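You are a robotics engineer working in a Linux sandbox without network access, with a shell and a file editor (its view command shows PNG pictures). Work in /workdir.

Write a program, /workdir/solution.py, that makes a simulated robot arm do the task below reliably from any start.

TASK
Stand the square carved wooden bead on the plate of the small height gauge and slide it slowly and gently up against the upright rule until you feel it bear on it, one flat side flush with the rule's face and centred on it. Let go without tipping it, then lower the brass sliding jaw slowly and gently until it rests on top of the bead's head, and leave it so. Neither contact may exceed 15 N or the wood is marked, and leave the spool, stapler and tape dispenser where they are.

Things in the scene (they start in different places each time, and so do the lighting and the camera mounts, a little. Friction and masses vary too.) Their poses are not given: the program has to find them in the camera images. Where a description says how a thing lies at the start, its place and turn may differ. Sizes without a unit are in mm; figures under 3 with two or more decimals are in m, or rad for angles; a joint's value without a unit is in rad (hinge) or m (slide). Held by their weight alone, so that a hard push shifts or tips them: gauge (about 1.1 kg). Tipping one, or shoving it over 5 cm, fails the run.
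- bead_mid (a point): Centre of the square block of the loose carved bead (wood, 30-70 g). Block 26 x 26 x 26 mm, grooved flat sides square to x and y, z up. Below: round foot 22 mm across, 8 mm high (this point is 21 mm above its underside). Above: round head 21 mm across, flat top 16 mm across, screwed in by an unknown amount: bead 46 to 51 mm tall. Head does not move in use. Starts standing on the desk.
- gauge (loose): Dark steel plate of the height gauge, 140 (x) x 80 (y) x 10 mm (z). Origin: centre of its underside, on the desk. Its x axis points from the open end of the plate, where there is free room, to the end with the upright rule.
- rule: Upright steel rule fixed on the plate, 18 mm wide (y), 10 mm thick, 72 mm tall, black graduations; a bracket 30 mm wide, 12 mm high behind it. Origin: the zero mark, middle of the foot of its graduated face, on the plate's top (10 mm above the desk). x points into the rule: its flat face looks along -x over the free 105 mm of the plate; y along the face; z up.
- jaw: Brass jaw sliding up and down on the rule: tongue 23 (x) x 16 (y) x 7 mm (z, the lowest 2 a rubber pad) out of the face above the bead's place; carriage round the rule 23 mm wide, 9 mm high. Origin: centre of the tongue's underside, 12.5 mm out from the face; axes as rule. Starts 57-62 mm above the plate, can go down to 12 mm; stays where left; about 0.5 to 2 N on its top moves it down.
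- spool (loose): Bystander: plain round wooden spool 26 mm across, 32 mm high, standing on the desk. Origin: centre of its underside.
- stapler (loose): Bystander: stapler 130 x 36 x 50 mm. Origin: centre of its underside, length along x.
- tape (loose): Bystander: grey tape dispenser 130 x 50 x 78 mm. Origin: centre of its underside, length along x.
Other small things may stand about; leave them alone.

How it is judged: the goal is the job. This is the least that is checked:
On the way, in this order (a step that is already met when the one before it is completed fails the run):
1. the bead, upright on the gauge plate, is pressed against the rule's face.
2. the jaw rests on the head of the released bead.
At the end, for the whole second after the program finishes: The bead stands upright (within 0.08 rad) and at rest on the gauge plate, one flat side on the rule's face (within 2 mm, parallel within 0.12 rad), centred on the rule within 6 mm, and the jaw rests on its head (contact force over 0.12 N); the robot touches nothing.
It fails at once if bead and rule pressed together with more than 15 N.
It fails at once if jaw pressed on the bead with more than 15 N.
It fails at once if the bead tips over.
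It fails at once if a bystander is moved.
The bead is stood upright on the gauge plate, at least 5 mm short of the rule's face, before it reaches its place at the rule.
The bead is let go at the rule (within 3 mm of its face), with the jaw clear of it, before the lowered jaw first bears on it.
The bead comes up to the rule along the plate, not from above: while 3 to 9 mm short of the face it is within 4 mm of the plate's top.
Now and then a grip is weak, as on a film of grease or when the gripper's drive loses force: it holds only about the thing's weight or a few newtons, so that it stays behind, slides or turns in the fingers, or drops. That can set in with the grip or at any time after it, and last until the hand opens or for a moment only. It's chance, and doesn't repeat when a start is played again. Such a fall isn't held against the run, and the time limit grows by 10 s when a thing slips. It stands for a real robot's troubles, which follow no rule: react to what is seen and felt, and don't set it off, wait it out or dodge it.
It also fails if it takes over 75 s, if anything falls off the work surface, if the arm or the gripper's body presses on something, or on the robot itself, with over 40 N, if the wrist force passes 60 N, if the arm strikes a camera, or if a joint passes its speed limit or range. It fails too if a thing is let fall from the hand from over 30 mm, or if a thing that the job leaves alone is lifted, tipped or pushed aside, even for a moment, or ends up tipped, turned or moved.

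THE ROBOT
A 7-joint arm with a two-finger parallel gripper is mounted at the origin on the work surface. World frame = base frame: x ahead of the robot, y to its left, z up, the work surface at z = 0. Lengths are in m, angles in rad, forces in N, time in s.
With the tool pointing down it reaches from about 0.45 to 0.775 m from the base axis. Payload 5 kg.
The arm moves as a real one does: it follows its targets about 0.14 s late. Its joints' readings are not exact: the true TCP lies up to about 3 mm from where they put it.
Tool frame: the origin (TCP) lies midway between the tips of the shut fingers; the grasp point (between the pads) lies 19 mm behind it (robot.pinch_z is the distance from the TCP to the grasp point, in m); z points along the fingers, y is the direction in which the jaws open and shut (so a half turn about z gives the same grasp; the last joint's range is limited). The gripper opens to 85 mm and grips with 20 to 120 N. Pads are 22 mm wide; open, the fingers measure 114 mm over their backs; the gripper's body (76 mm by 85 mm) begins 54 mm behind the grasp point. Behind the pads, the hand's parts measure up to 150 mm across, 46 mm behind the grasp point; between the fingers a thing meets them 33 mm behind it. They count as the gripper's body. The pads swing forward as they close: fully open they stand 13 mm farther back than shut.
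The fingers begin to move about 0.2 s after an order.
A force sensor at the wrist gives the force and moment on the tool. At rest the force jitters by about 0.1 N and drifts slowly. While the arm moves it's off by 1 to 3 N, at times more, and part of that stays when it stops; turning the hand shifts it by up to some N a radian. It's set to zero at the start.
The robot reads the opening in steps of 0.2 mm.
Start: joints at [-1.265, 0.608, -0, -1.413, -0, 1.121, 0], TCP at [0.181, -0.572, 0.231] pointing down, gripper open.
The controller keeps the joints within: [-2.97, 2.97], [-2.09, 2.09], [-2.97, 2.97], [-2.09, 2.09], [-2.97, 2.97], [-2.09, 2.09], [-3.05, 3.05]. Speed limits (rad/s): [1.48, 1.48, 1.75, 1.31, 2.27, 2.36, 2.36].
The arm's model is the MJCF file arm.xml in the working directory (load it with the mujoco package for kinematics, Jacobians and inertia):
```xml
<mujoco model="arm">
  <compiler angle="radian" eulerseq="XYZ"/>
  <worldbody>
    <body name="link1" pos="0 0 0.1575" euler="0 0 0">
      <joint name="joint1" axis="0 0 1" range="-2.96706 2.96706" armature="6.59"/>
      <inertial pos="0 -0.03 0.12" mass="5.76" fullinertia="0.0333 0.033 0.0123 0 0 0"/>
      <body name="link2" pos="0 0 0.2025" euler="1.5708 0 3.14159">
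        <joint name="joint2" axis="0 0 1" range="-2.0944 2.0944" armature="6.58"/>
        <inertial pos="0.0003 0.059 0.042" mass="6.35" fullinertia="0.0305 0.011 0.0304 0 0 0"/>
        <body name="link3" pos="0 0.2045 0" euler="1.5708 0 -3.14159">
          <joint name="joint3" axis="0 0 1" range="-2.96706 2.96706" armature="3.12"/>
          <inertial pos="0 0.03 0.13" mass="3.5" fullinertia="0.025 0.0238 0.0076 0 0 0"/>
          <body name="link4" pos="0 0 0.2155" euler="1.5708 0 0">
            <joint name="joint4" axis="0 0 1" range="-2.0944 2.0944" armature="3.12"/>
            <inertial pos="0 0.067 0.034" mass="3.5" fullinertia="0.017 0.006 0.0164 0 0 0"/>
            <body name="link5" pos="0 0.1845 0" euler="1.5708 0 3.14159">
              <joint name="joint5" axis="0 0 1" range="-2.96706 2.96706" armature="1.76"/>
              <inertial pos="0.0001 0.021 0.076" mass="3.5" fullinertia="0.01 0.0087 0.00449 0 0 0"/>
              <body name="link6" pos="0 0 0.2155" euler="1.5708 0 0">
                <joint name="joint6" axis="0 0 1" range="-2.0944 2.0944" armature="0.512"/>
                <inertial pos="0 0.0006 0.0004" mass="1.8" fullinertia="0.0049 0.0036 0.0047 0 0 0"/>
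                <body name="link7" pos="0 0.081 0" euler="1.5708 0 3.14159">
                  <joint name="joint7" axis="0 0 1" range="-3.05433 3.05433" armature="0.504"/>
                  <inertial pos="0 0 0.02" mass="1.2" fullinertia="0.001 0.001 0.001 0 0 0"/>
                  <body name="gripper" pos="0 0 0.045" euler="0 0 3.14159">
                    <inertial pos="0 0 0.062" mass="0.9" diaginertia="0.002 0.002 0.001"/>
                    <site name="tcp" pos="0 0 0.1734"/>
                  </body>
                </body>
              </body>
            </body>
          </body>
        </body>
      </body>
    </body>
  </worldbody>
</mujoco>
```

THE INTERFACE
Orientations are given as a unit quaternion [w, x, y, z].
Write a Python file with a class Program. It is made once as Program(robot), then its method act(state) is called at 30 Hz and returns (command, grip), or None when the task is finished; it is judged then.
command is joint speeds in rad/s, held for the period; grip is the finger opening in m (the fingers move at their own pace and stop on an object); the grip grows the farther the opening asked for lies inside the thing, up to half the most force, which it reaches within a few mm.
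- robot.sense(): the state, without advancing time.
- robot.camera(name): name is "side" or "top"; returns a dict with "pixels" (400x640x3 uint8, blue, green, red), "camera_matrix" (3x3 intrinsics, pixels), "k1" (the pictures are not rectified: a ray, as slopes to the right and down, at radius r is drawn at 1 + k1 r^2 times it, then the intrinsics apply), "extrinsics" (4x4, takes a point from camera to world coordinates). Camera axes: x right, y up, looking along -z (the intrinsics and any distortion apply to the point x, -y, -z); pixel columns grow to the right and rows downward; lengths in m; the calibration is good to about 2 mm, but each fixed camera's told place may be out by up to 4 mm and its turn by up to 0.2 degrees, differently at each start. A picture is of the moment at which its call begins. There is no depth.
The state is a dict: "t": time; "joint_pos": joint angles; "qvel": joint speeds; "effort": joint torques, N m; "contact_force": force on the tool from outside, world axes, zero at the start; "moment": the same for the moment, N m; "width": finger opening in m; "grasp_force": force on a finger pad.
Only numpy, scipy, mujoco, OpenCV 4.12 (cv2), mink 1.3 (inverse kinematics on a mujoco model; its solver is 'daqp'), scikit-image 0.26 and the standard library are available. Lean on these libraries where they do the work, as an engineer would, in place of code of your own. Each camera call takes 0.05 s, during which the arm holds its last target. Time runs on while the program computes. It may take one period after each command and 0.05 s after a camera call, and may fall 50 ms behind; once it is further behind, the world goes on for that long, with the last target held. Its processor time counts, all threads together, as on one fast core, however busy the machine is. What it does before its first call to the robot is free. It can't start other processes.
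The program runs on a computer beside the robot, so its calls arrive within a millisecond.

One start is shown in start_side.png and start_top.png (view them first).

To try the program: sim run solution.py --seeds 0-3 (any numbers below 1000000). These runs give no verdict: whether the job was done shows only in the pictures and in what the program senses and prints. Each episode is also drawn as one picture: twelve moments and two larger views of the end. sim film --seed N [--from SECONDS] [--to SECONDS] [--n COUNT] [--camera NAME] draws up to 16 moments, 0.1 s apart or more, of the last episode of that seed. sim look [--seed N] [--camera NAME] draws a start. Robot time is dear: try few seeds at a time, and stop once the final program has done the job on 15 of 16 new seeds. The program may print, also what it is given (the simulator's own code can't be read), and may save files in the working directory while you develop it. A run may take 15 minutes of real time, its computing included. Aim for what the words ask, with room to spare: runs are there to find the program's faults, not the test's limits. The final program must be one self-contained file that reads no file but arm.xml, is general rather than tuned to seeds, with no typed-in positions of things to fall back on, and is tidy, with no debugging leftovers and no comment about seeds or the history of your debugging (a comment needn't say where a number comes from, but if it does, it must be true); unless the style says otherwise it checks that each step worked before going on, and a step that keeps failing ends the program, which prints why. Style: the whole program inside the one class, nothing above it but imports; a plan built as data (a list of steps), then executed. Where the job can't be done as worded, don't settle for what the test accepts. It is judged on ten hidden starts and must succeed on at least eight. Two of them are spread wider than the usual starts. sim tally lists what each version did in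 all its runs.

View /workdir/start_side.png

View /workdir/start_top.png

```bash
cd /workdir; ls -la; cat arm.xml; sim --help; sim run --help; sim look --help; sim film --help; nproc
```

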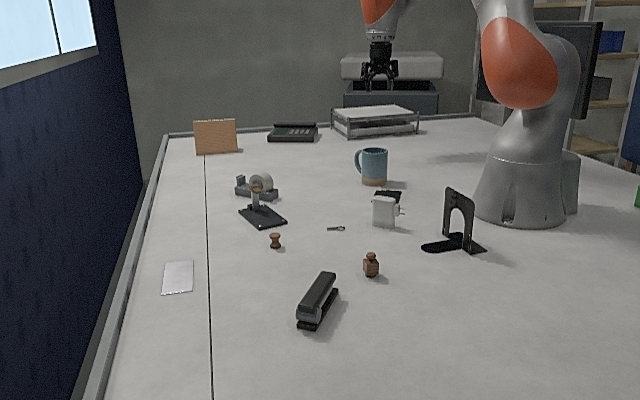

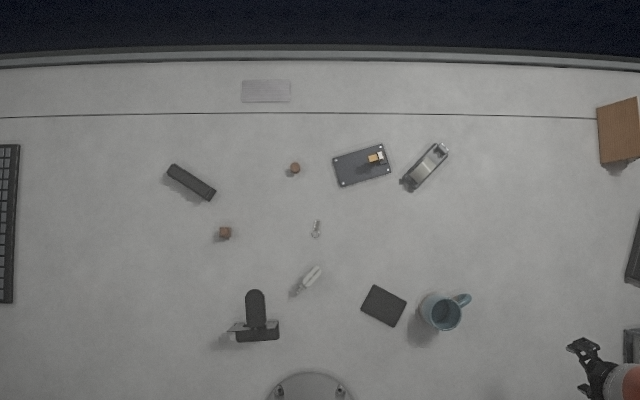

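```text
total 656
drwxr-xr-x  3 agent agent   4096 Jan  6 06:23 .
drwxr-xr-x 23 root  root    4096 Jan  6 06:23 ..
-rw-r--r--  1 agent agent   2247 Jan  1  1970 arm.xml
drwxr-xr-x  2 agent agent   4096 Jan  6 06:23 pics
-rw-r--r--  1 agent agent 366424 Jan  1  1970 start_side.png
-rw-r--r--  1 agent agent 286269 Jan  1  1970 start_top.png
<mujoco model="arm">
  <compiler angle="radian" eulerseq="XYZ"/>
  <worldbody>
    <body name="link1" pos="0 0 0.1575" euler="0 0 0">
      <joint name="joint1" axis="0 0 1" range="-2.96706 2.96706" armature="6.59"/>
      <inertial pos="0 -0.03 0.12" mass="5.76" fullinertia="0.0333 0.033 0.0123 0 0 0"/>
      <body name="link2" pos="0 0 0.2025" euler="1.5708 0 3.14159">
        <joint name="joint2" axis="0 0 1" range="-2.0944 2.0944" armature="6.58"/>
        <inertial pos="0.0003 0.059 0.042" mass="6.35" fullinertia="0.0305 0.011 0.0304 0 0 0"/>
        <body name="link3" pos="0 0.2045 0" euler="1.5708 0 -3.14159">
          <joint name="joint3" axis="0 0 1" range="-2.96706 2.96706" armature="3.12"/>
          <inertial pos="0 0.03 0.13" mass="3.5" fullinertia="0.025 0.0238 0.0076 0 0 0"/>
          <body name="link4" pos="0 0 0.2155" euler="1.5708 0 0">
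            <joint name="joint4" axis="0 0 1" range="-2.0944 2.0944" armature="3.12"/>
            <inertial pos="0 0.067 0.034" mass="3.5" fullinertia="0.017 0.006 0.0164 0 0 0"/>
            <body name="link5" pos="0 0.1845 0" euler="1.5708 0 3.14159">
              <joint name="joint5" axis="0 0 1" range="-2.96706 2.96706" armature="1.76"/>
              <inertial pos="0.0001 0.021 0.076" mass="3.5" fullinertia="0.01 0.0087 0.00449 0 0 0"/>
              <body name="link6" pos="0 0 0.2155" euler="1.5708 0 0">
                <joint name="joint6" axis="0 0 1" range="-2.0944 2.0944" armature="0.512"/>
                <inertial pos="0 0.0006 0.0004" mass="1.8" fullinertia="0.0049 0.0036 0.0047 0 0 0"/>
                <body name="link7" pos="0 0.081 0" euler="1.5708 0 3.14159">
                  <joint name="joint7" axis="0 0 1" range="-3.05433 3.05433" armature="0.504"/>
                  <inertial pos="0 0 0.02" mass="1.2" fullinertia="0.001 0.001 0.001 0 0 0"/>
                  <body name="gripper" pos="0 0 0.045" euler="0 0 3.14159">
                    <inertial pos="0 0 0.062" mass="0.9" diaginertia="0.002 0.002 0.001"/>
                    <site name="tcp" pos="0 0 0.1734"/>
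                  </body>
                </body>
              </body>
            </body>
          </body>
        </body>
      </body>
    </body>
  </worldbody>
</mujoco>usage: sim [-h] {run,look,film,tally} ...

positional arguments:
  {run,look,film,tally}

options:
  -h, --help            show this help message and exit
usage: sim run [-h] [--seeds SEEDS] [--film] program

positional arguments:
  program

options:
  -h, --help     show this help message and exit
  --seeds SEEDS
  --film
usage: sim look [-h] [--seed SEED] [--camera CAMERA]

options:
  -h, --help       show this help message and exit
  --seed SEED
  --camera CAMERA
usage: sim film [-h] [--seed SEED] [--from START] [--to STOP] [--n N]
                [--camera CAMERA]

options:
  -h, --help       show this help message and exit
  --seed SEED
  --from START
  --to STOP
  --n N
  --camera CAMERA
4
```

```bash
cd /workdir; mkdir -p data; cat > cap.py <<'E'
import numpy as np, pickle, time, os
class Program:
    def __init__(s, robot):
        s.r=robot
        print([a for a in dir(robot) if not a.startswith('_')], robot.pinch_z)
        d={n:[robot.camera(n) for _ in range(4)] for n in ('side','top')}
        k=len(os.listdir('data'))
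        pickle.dump(d,open('data/c%03d.pkl'%k,'wb'))
        for n in d: print(n,{a:b for a,b in d[n][0].items() if a!='pixels'})
        print(robot.sense())
    def act(s,st): return None
E
time sim run cap.py --seeds 0-1; ls data pics; sim look --seed 2; sim tally
```

```text
seed 0: ran (1.7 s)
  peaks (forces smoothed over 0.04 s; joint_speed as a share of its limit): {'wrist_N': 0.03, 'joint_speed': 0.0}
  printed:
    ['MotionError', 'camera', 'pinch_z', 'sense'] 0.0187
    side {'camera_matrix': array([[476.59492321,   0.        , 319.5805047 ],
           [  0.        , 476.59492321, 199.12530168],
           [  0.        ,   0.        ,   1.        ]]), 'k1': -0.0003413899567548929, 'extrinsics': array([[-0.9819876 , -0.05240071,  0.1815338 ,  0.76546062],
           [ 0.18812437, -0.36062191,  0.91354313,  1.03098402],
           [ 0.01759476,  0.93123896,  0.3639841 ,  0.48841365],
           [ 0.        ,  0.        ,  0.        ,  1.        ]])}
    top {'camera_matrix': array([[461.0914222 ,   0.        , 315.82152351],
           [  0.        , 461.0914222 , 204.20816445],
           [  0.        ,   0.        ,   1.        ]]), 'k1': -0.12361190651457438, 'extrinsics': array([[-0.00591638,  0.99345764, -0.11404783,  0.42364151],
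           [-0.99998024, -0.00563555,  0.00278463, -0.01412214],
           [ 0.00212369,  0.11406205,  0.99347136,  1.20471346],
           [ 0.        ,  0.        ,  0.        ,  1.        ]])}
    {'t': 0.4, 'joint_pos': array([-1.26499883e+00,  6.07799061e-01, -2.67067428e-07, -1.41320204e+00,
           -2.81265656e-06,  1.12060091e+00,  2.02789387e-07]), 'qvel': array([ 0.00048865,  0.00013886, -0.00068863, -0.00028394,  0.00059833,
           -0.00108316, -0.00061878]), 'effort': array([-4.20559824e-02, -5.82810976e+01, -5.29412463e-01,  2.39173167e+01,
           -6.42329119e-01, -4.98577745e-03, -2.07696844e-02]), 'contact_force': array([0.03975487, 0.05588969, 0.00167887]), 'moment': array([0.00055991, 0.00172032, 0.00650458]), 'grasp_force': 0.0, 'width': 0.085386}
seed 1: ran (1.7 s)
  peaks (forces smoothed over 0.04 s; joint_speed as a share of its limit): {'wrist_N': 0.03, 'joint_speed': 0.0}
  printed:
    ['MotionError', 'camera', 'pinch_z', 'sense'] 0.0187
    side {'camera_matrix': array([[476.59492321,   0.        , 319.5805047 ],
           [  0.        , 476.59492321, 199.12530168],
           [  0.        ,   0.        ,   1.        ]]), 'k1': -0.0003413899567548929, 'extrinsics': array([[-0.97808634, -0.09716229,  0.18413745,  0.76497152],
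           [ 0.20705645, -0.36138845,  0.90913476,  1.04552083],
           [-0.02178847,  0.92733914,  0.37358719,  0.50259164],
           [ 0.        ,  0.        ,  0.        ,  1.        ]])}
    top {'camera_matrix': array([[461.0914222 ,   0.        , 315.82152351],
           [  0.        , 461.0914222 , 204.20816445],
           [  0.        ,   0.        ,   1.        ]]), 'k1': -0.12361190651457438, 'extrinsics': array([[-2.01191548e-02,  9.92187776e-01, -1.23120417e-01,
             4.08609036e-01],
           [-9.99795760e-01, -2.02015424e-02,  5.79287868e-04,
            -4.30456319e-03],
           [-1.91245999e-03,  1.23106926e-01,  9.92391570e-01,
             1.22736085e+00],
           [ 0.00000000e+00,  0.00000000e+00,  0.00000000e+00,
             1.00000000e+00]])}
    {'t': 0.4, 'joint_pos': array([-1.26499831e+00,  6.07799681e-01,  2.56650444e-06, -1.41320040e+00,
           -6.27688204e-07,  1.12059882e+00,  1.45982567e-07]), 'qvel': array([-1.97110907e-05,  4.58756612e-05, -1.24793673e-03, -8.33311806e-04,
            9.22167344e-04, -1.34424663e-03, -2.08114516e-04]), 'effort': array([ 1.01755960e-02, -5.82647057e+01, -4.95607177e-01,  2.39129796e+01,
           -6.27578522e-01, -6.66063683e-02, -3.22785970e-02]), 'contact_force': array([ 0.12813906, -0.00339257, -0.06571704]), 'moment': array([-0.00328747, -0.00161595,  0.00725964]), 'grasp_force': 0.0, 'width': 0.085386}
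2 run
data:
c000.pkl
c001.pkl

pics:
picture: /workdir/pics/look_1.png
version 1, cap.py: 2 runs, on seeds 0-1; peak wrist force 0 N, highest fall 0 mm, largest shift of a thing to be left alone 0 mm
The program as it stands hasn't run.

real	0m22.063s
user	0m0.100s
sys	0m0.020s
```

```bash
cd /workdir; sed -i '/print/d' cap.py; time sim run cap.py --seeds 2-15 >/dev/null; ls data pics
cat > m.py <<'E'
import pickle,cv2,numpy as np,glob
fs=sorted(glob.glob('data/c*.pkl'))
for n in ('side','top'):
    ims=[pickle.load(open(f,'rb'))[n][0]['pixels'] for f in fs[:12]]
    cv2.imwrite(f'm_{n}.png',np.vstack([np.hstack(ims[i:i+3]) for i in range(0,12,3)]))
E
python3 m.py
```

View /workdir/m_top.png

View /workdir/m_side.png

```text
data:
c000.pkl
c001.pkl
c002.pkl
c003.pkl
c004.pkl
c005.pkl
c006.pkl
c007.pkl
c008.pkl
c009.pkl
c010.pkl
c011.pkl
c012.pkl
c013.pkl
c014.pkl
c015.pkl

pics:
look_1.png

real	1m29.594s
user	0m0.081s
sys	0m0.031s
```

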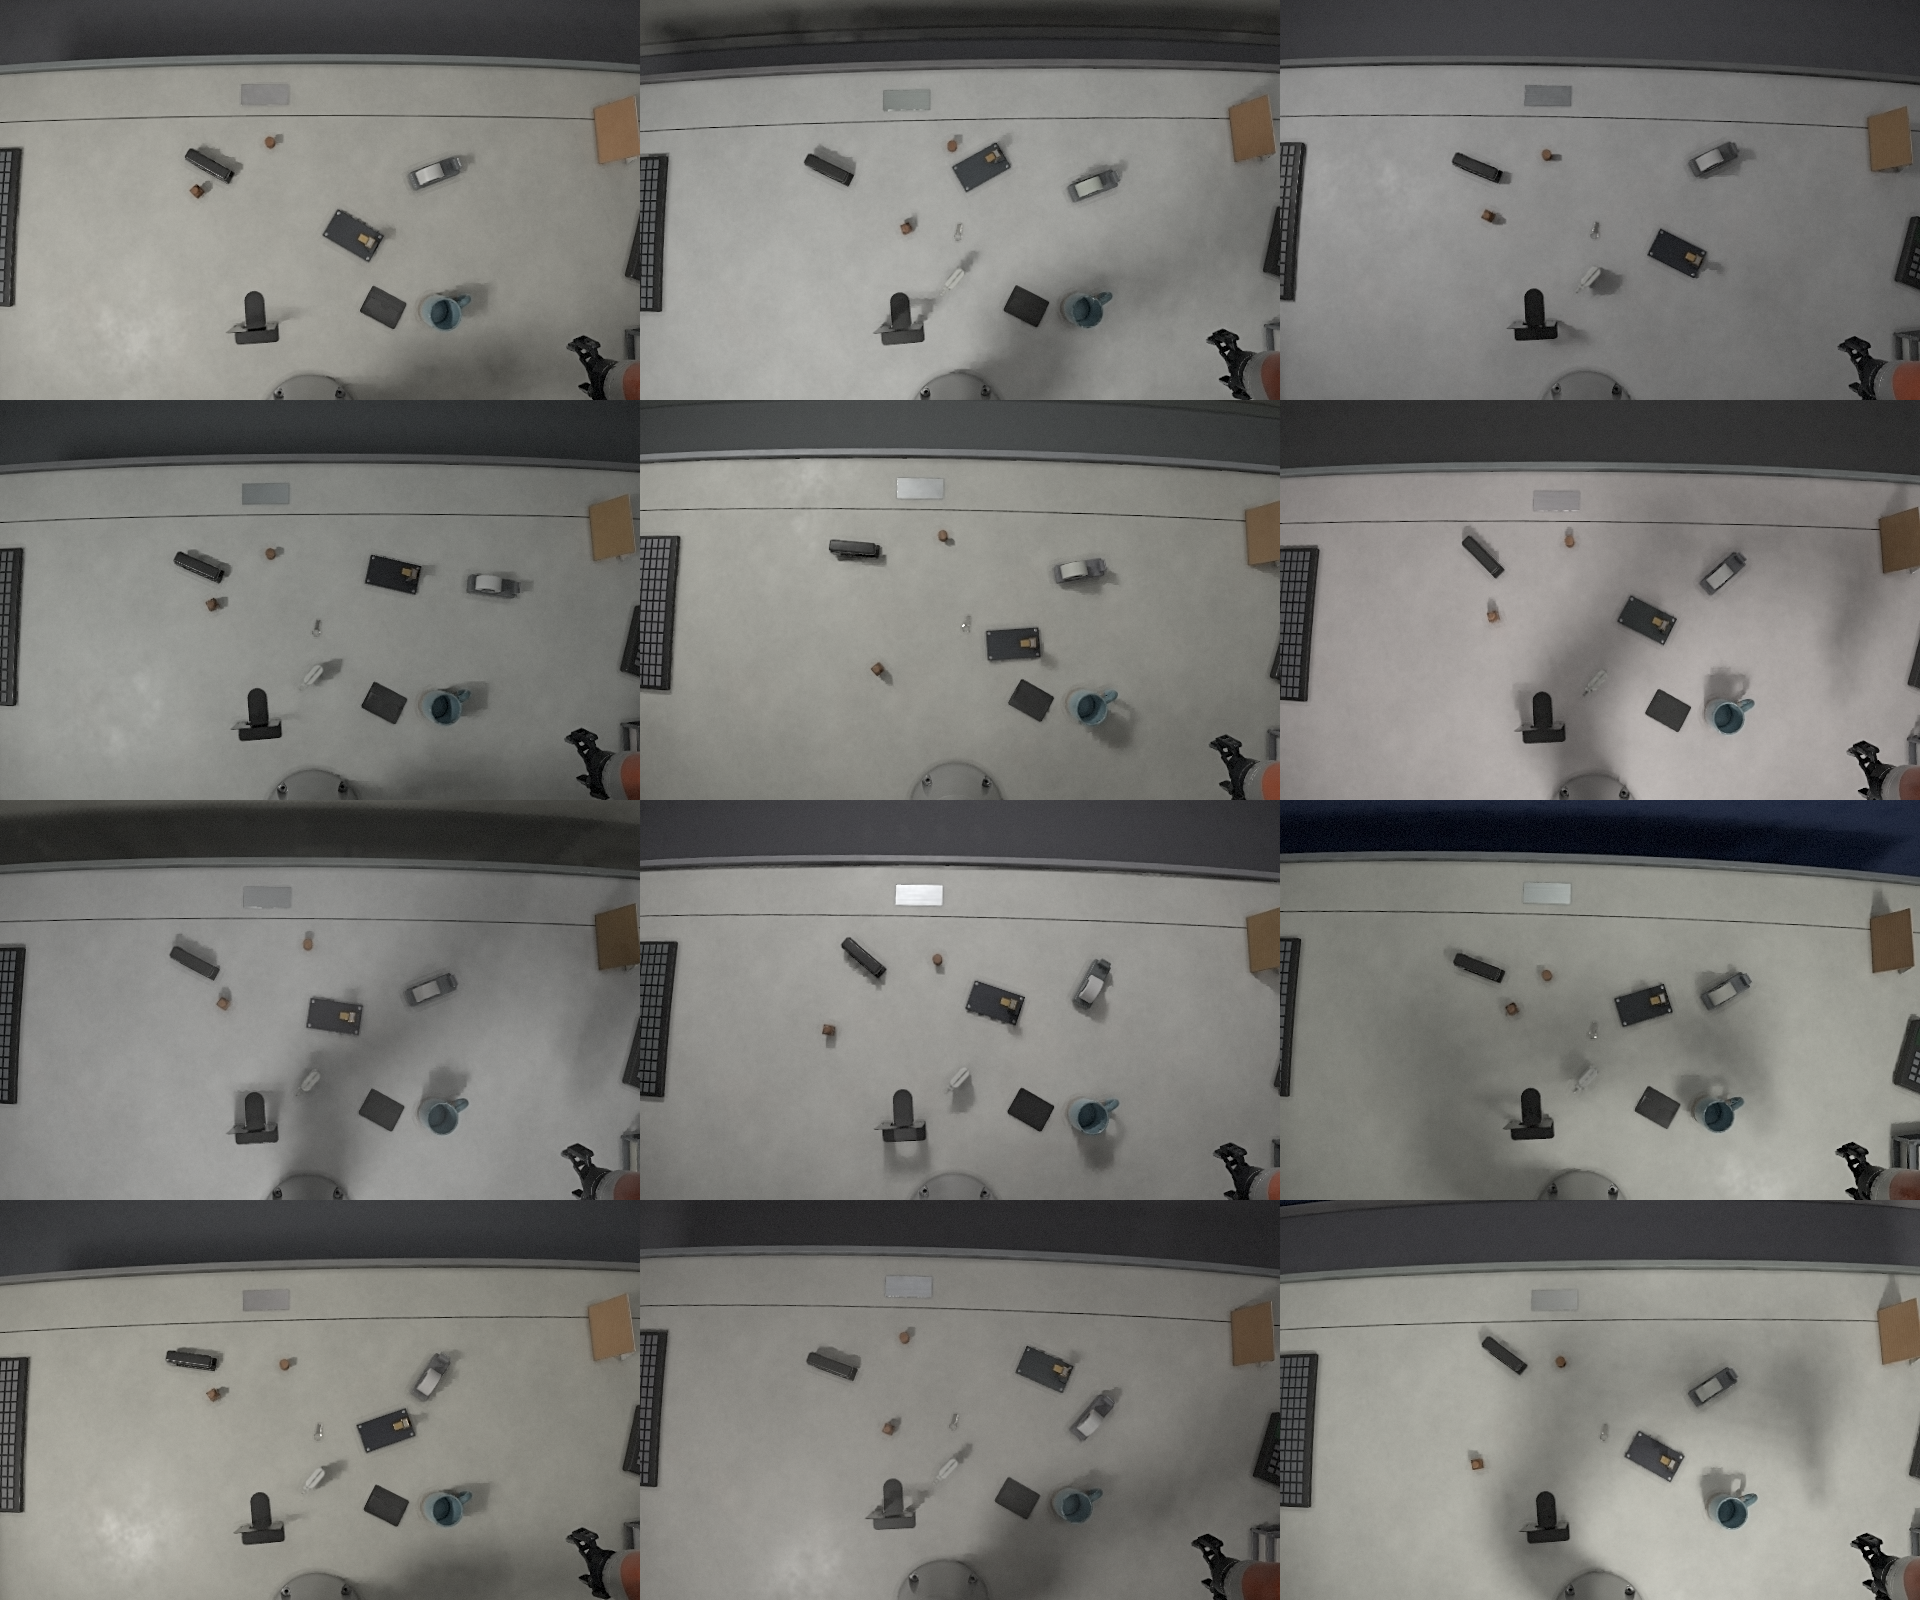

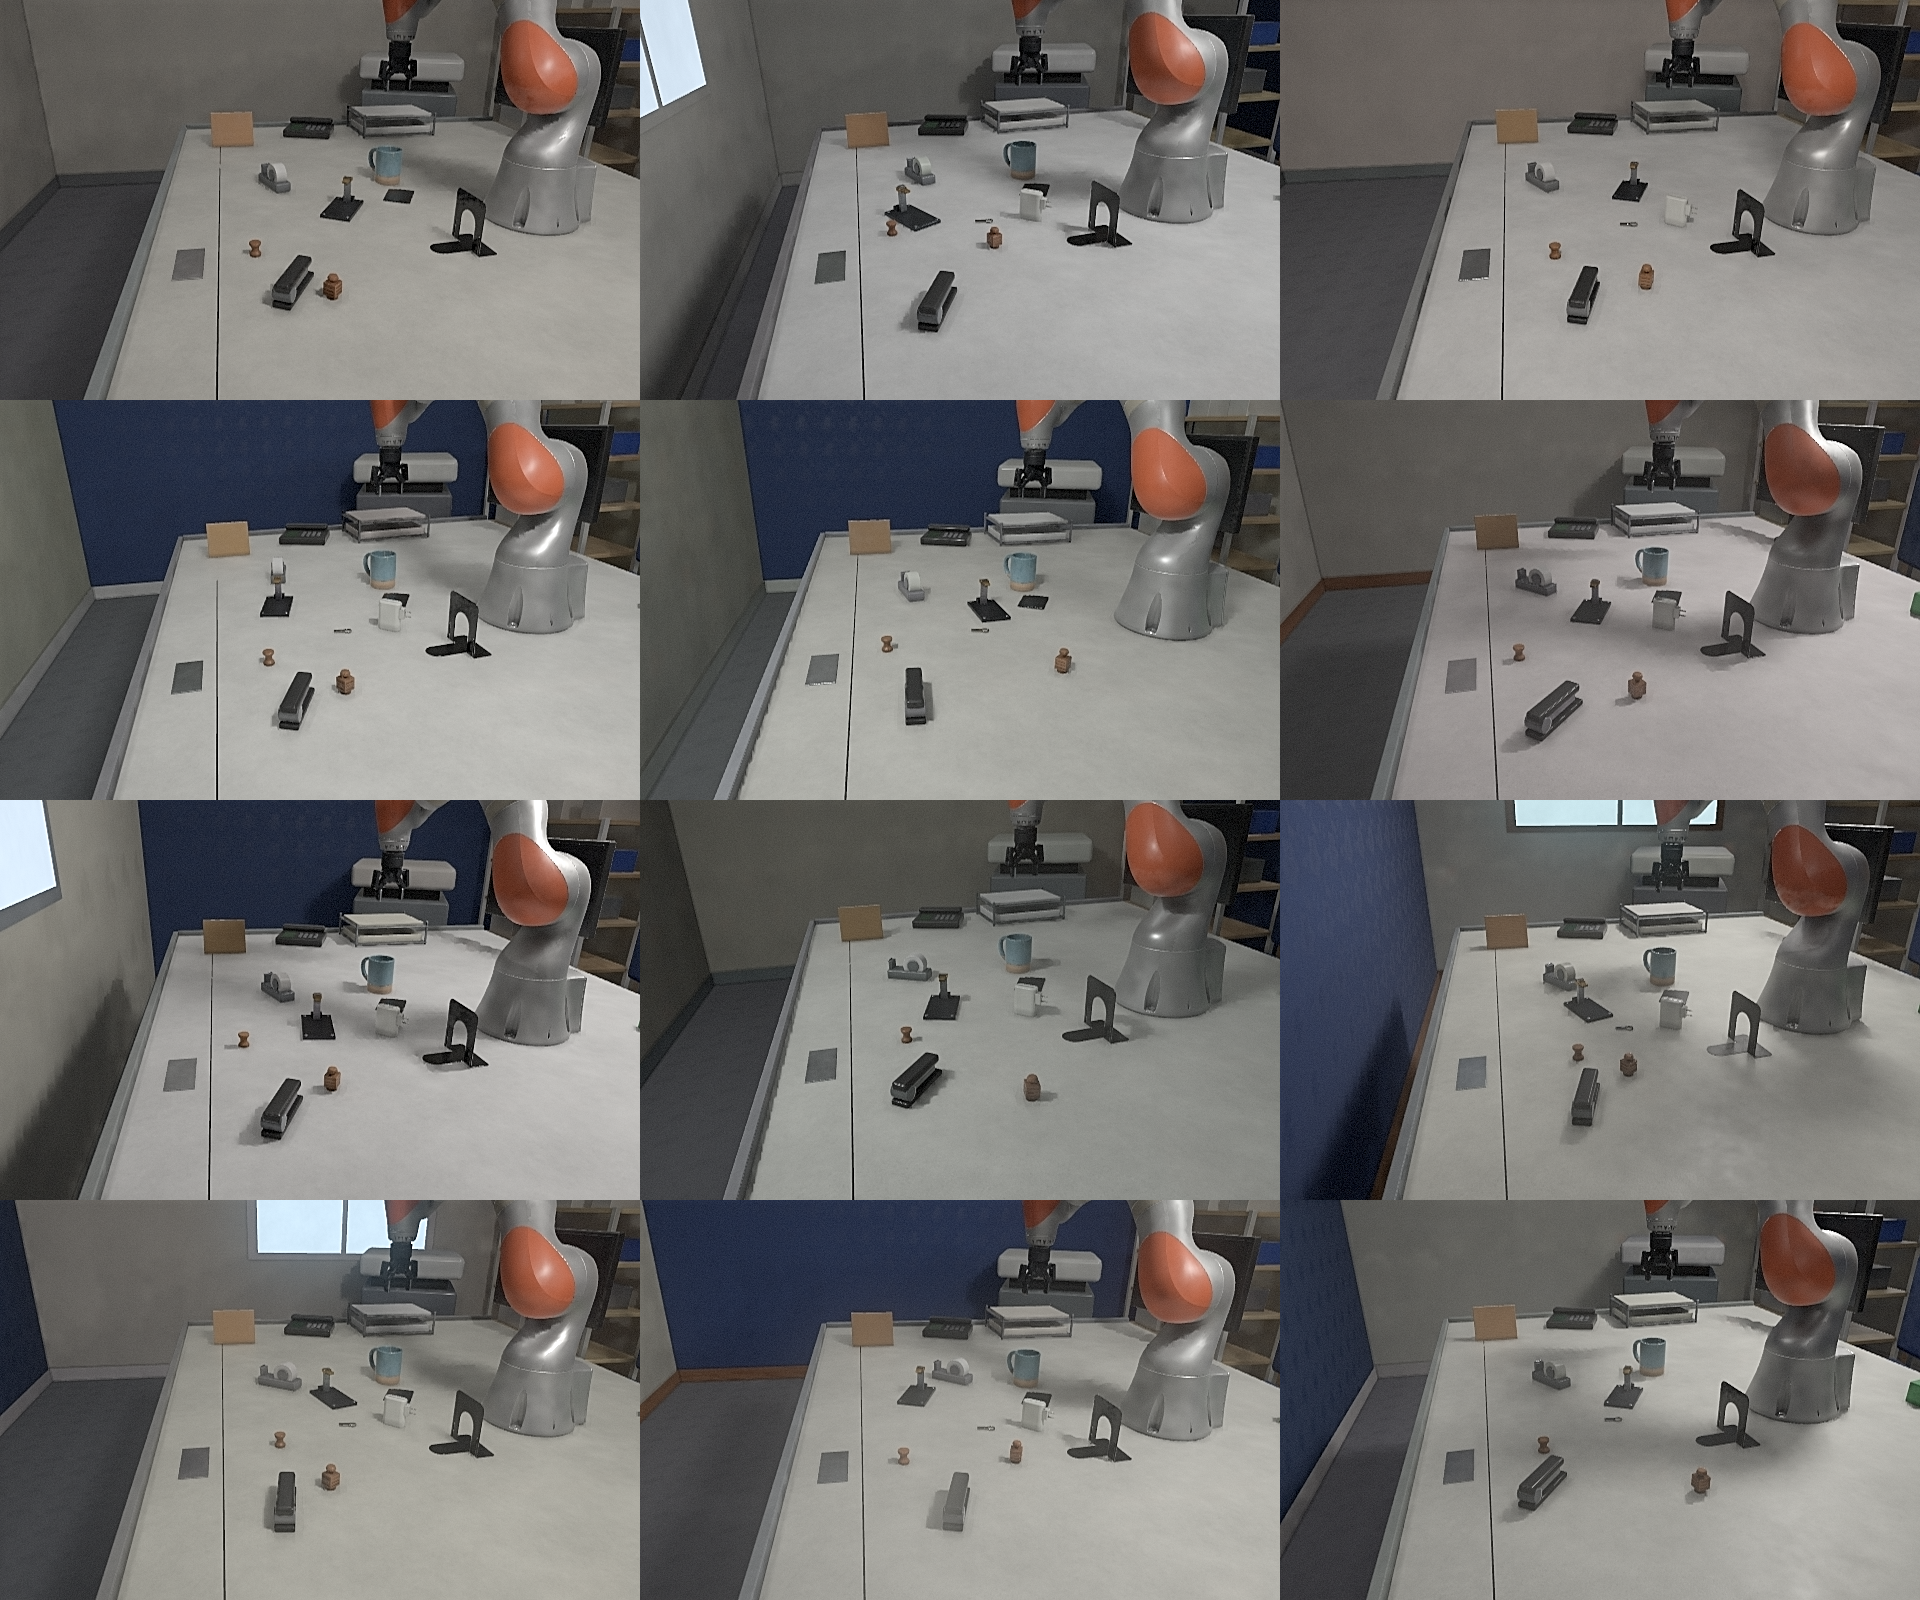

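```bash
cd /workdir; cat > u.py <<'E'
import pickle,cv2,numpy as np,glob
def load(k):
    d=pickle.load(open('data/c%03d.pkl'%k,'rb'))
    o={}
    for n in d:
        c=dict(d[n][0]); c['pixels']=np.mean([x['pixels'] for x in d[n]],0).astype(np.float32); o[n]=c
    return o
def crop(im,u,v,r,s):
    return cv2.resize(np.clip(im[v-r:v+r,u-r:u+r]*1.3,0,255).astype(np.uint8),None,fx=s,fy=s,interpolation=cv2.INTER_CUBIC)
E
cat > z.py <<'E'
from u import *
P={0:[(197,190),(332,286),(353,235),(343,200)],1:[(267,227),(354,238),(341,167),(272,208)],4:[(238,270),(423,260),(373,244),(349,202)],7:[(188,230),(392,287),(355,203),(302,198)]}
rows=[]
for k,p in P.items():
    d=load(k)
    rows.append(np.hstack([crop(d['top']['pixels'],*p[0],20,10),crop(d['side']['pixels'],*p[1],20,10),crop(d['top']['pixels'],*p[2],40,5),crop(d['side']['pixels'],*p[3],40,5)]))
cv2.imwrite('z.png',np.vstack(rows))
d=pickle.load(open('data/c000.pkl','rb'))
for n in d: print(np.std([x['pixels'].astype(float) for x in d[n]],0).mean())
E
python3 z.py
```

View /workdir/z.png

```text
1.9065150590654223
1.1381956559647066
```

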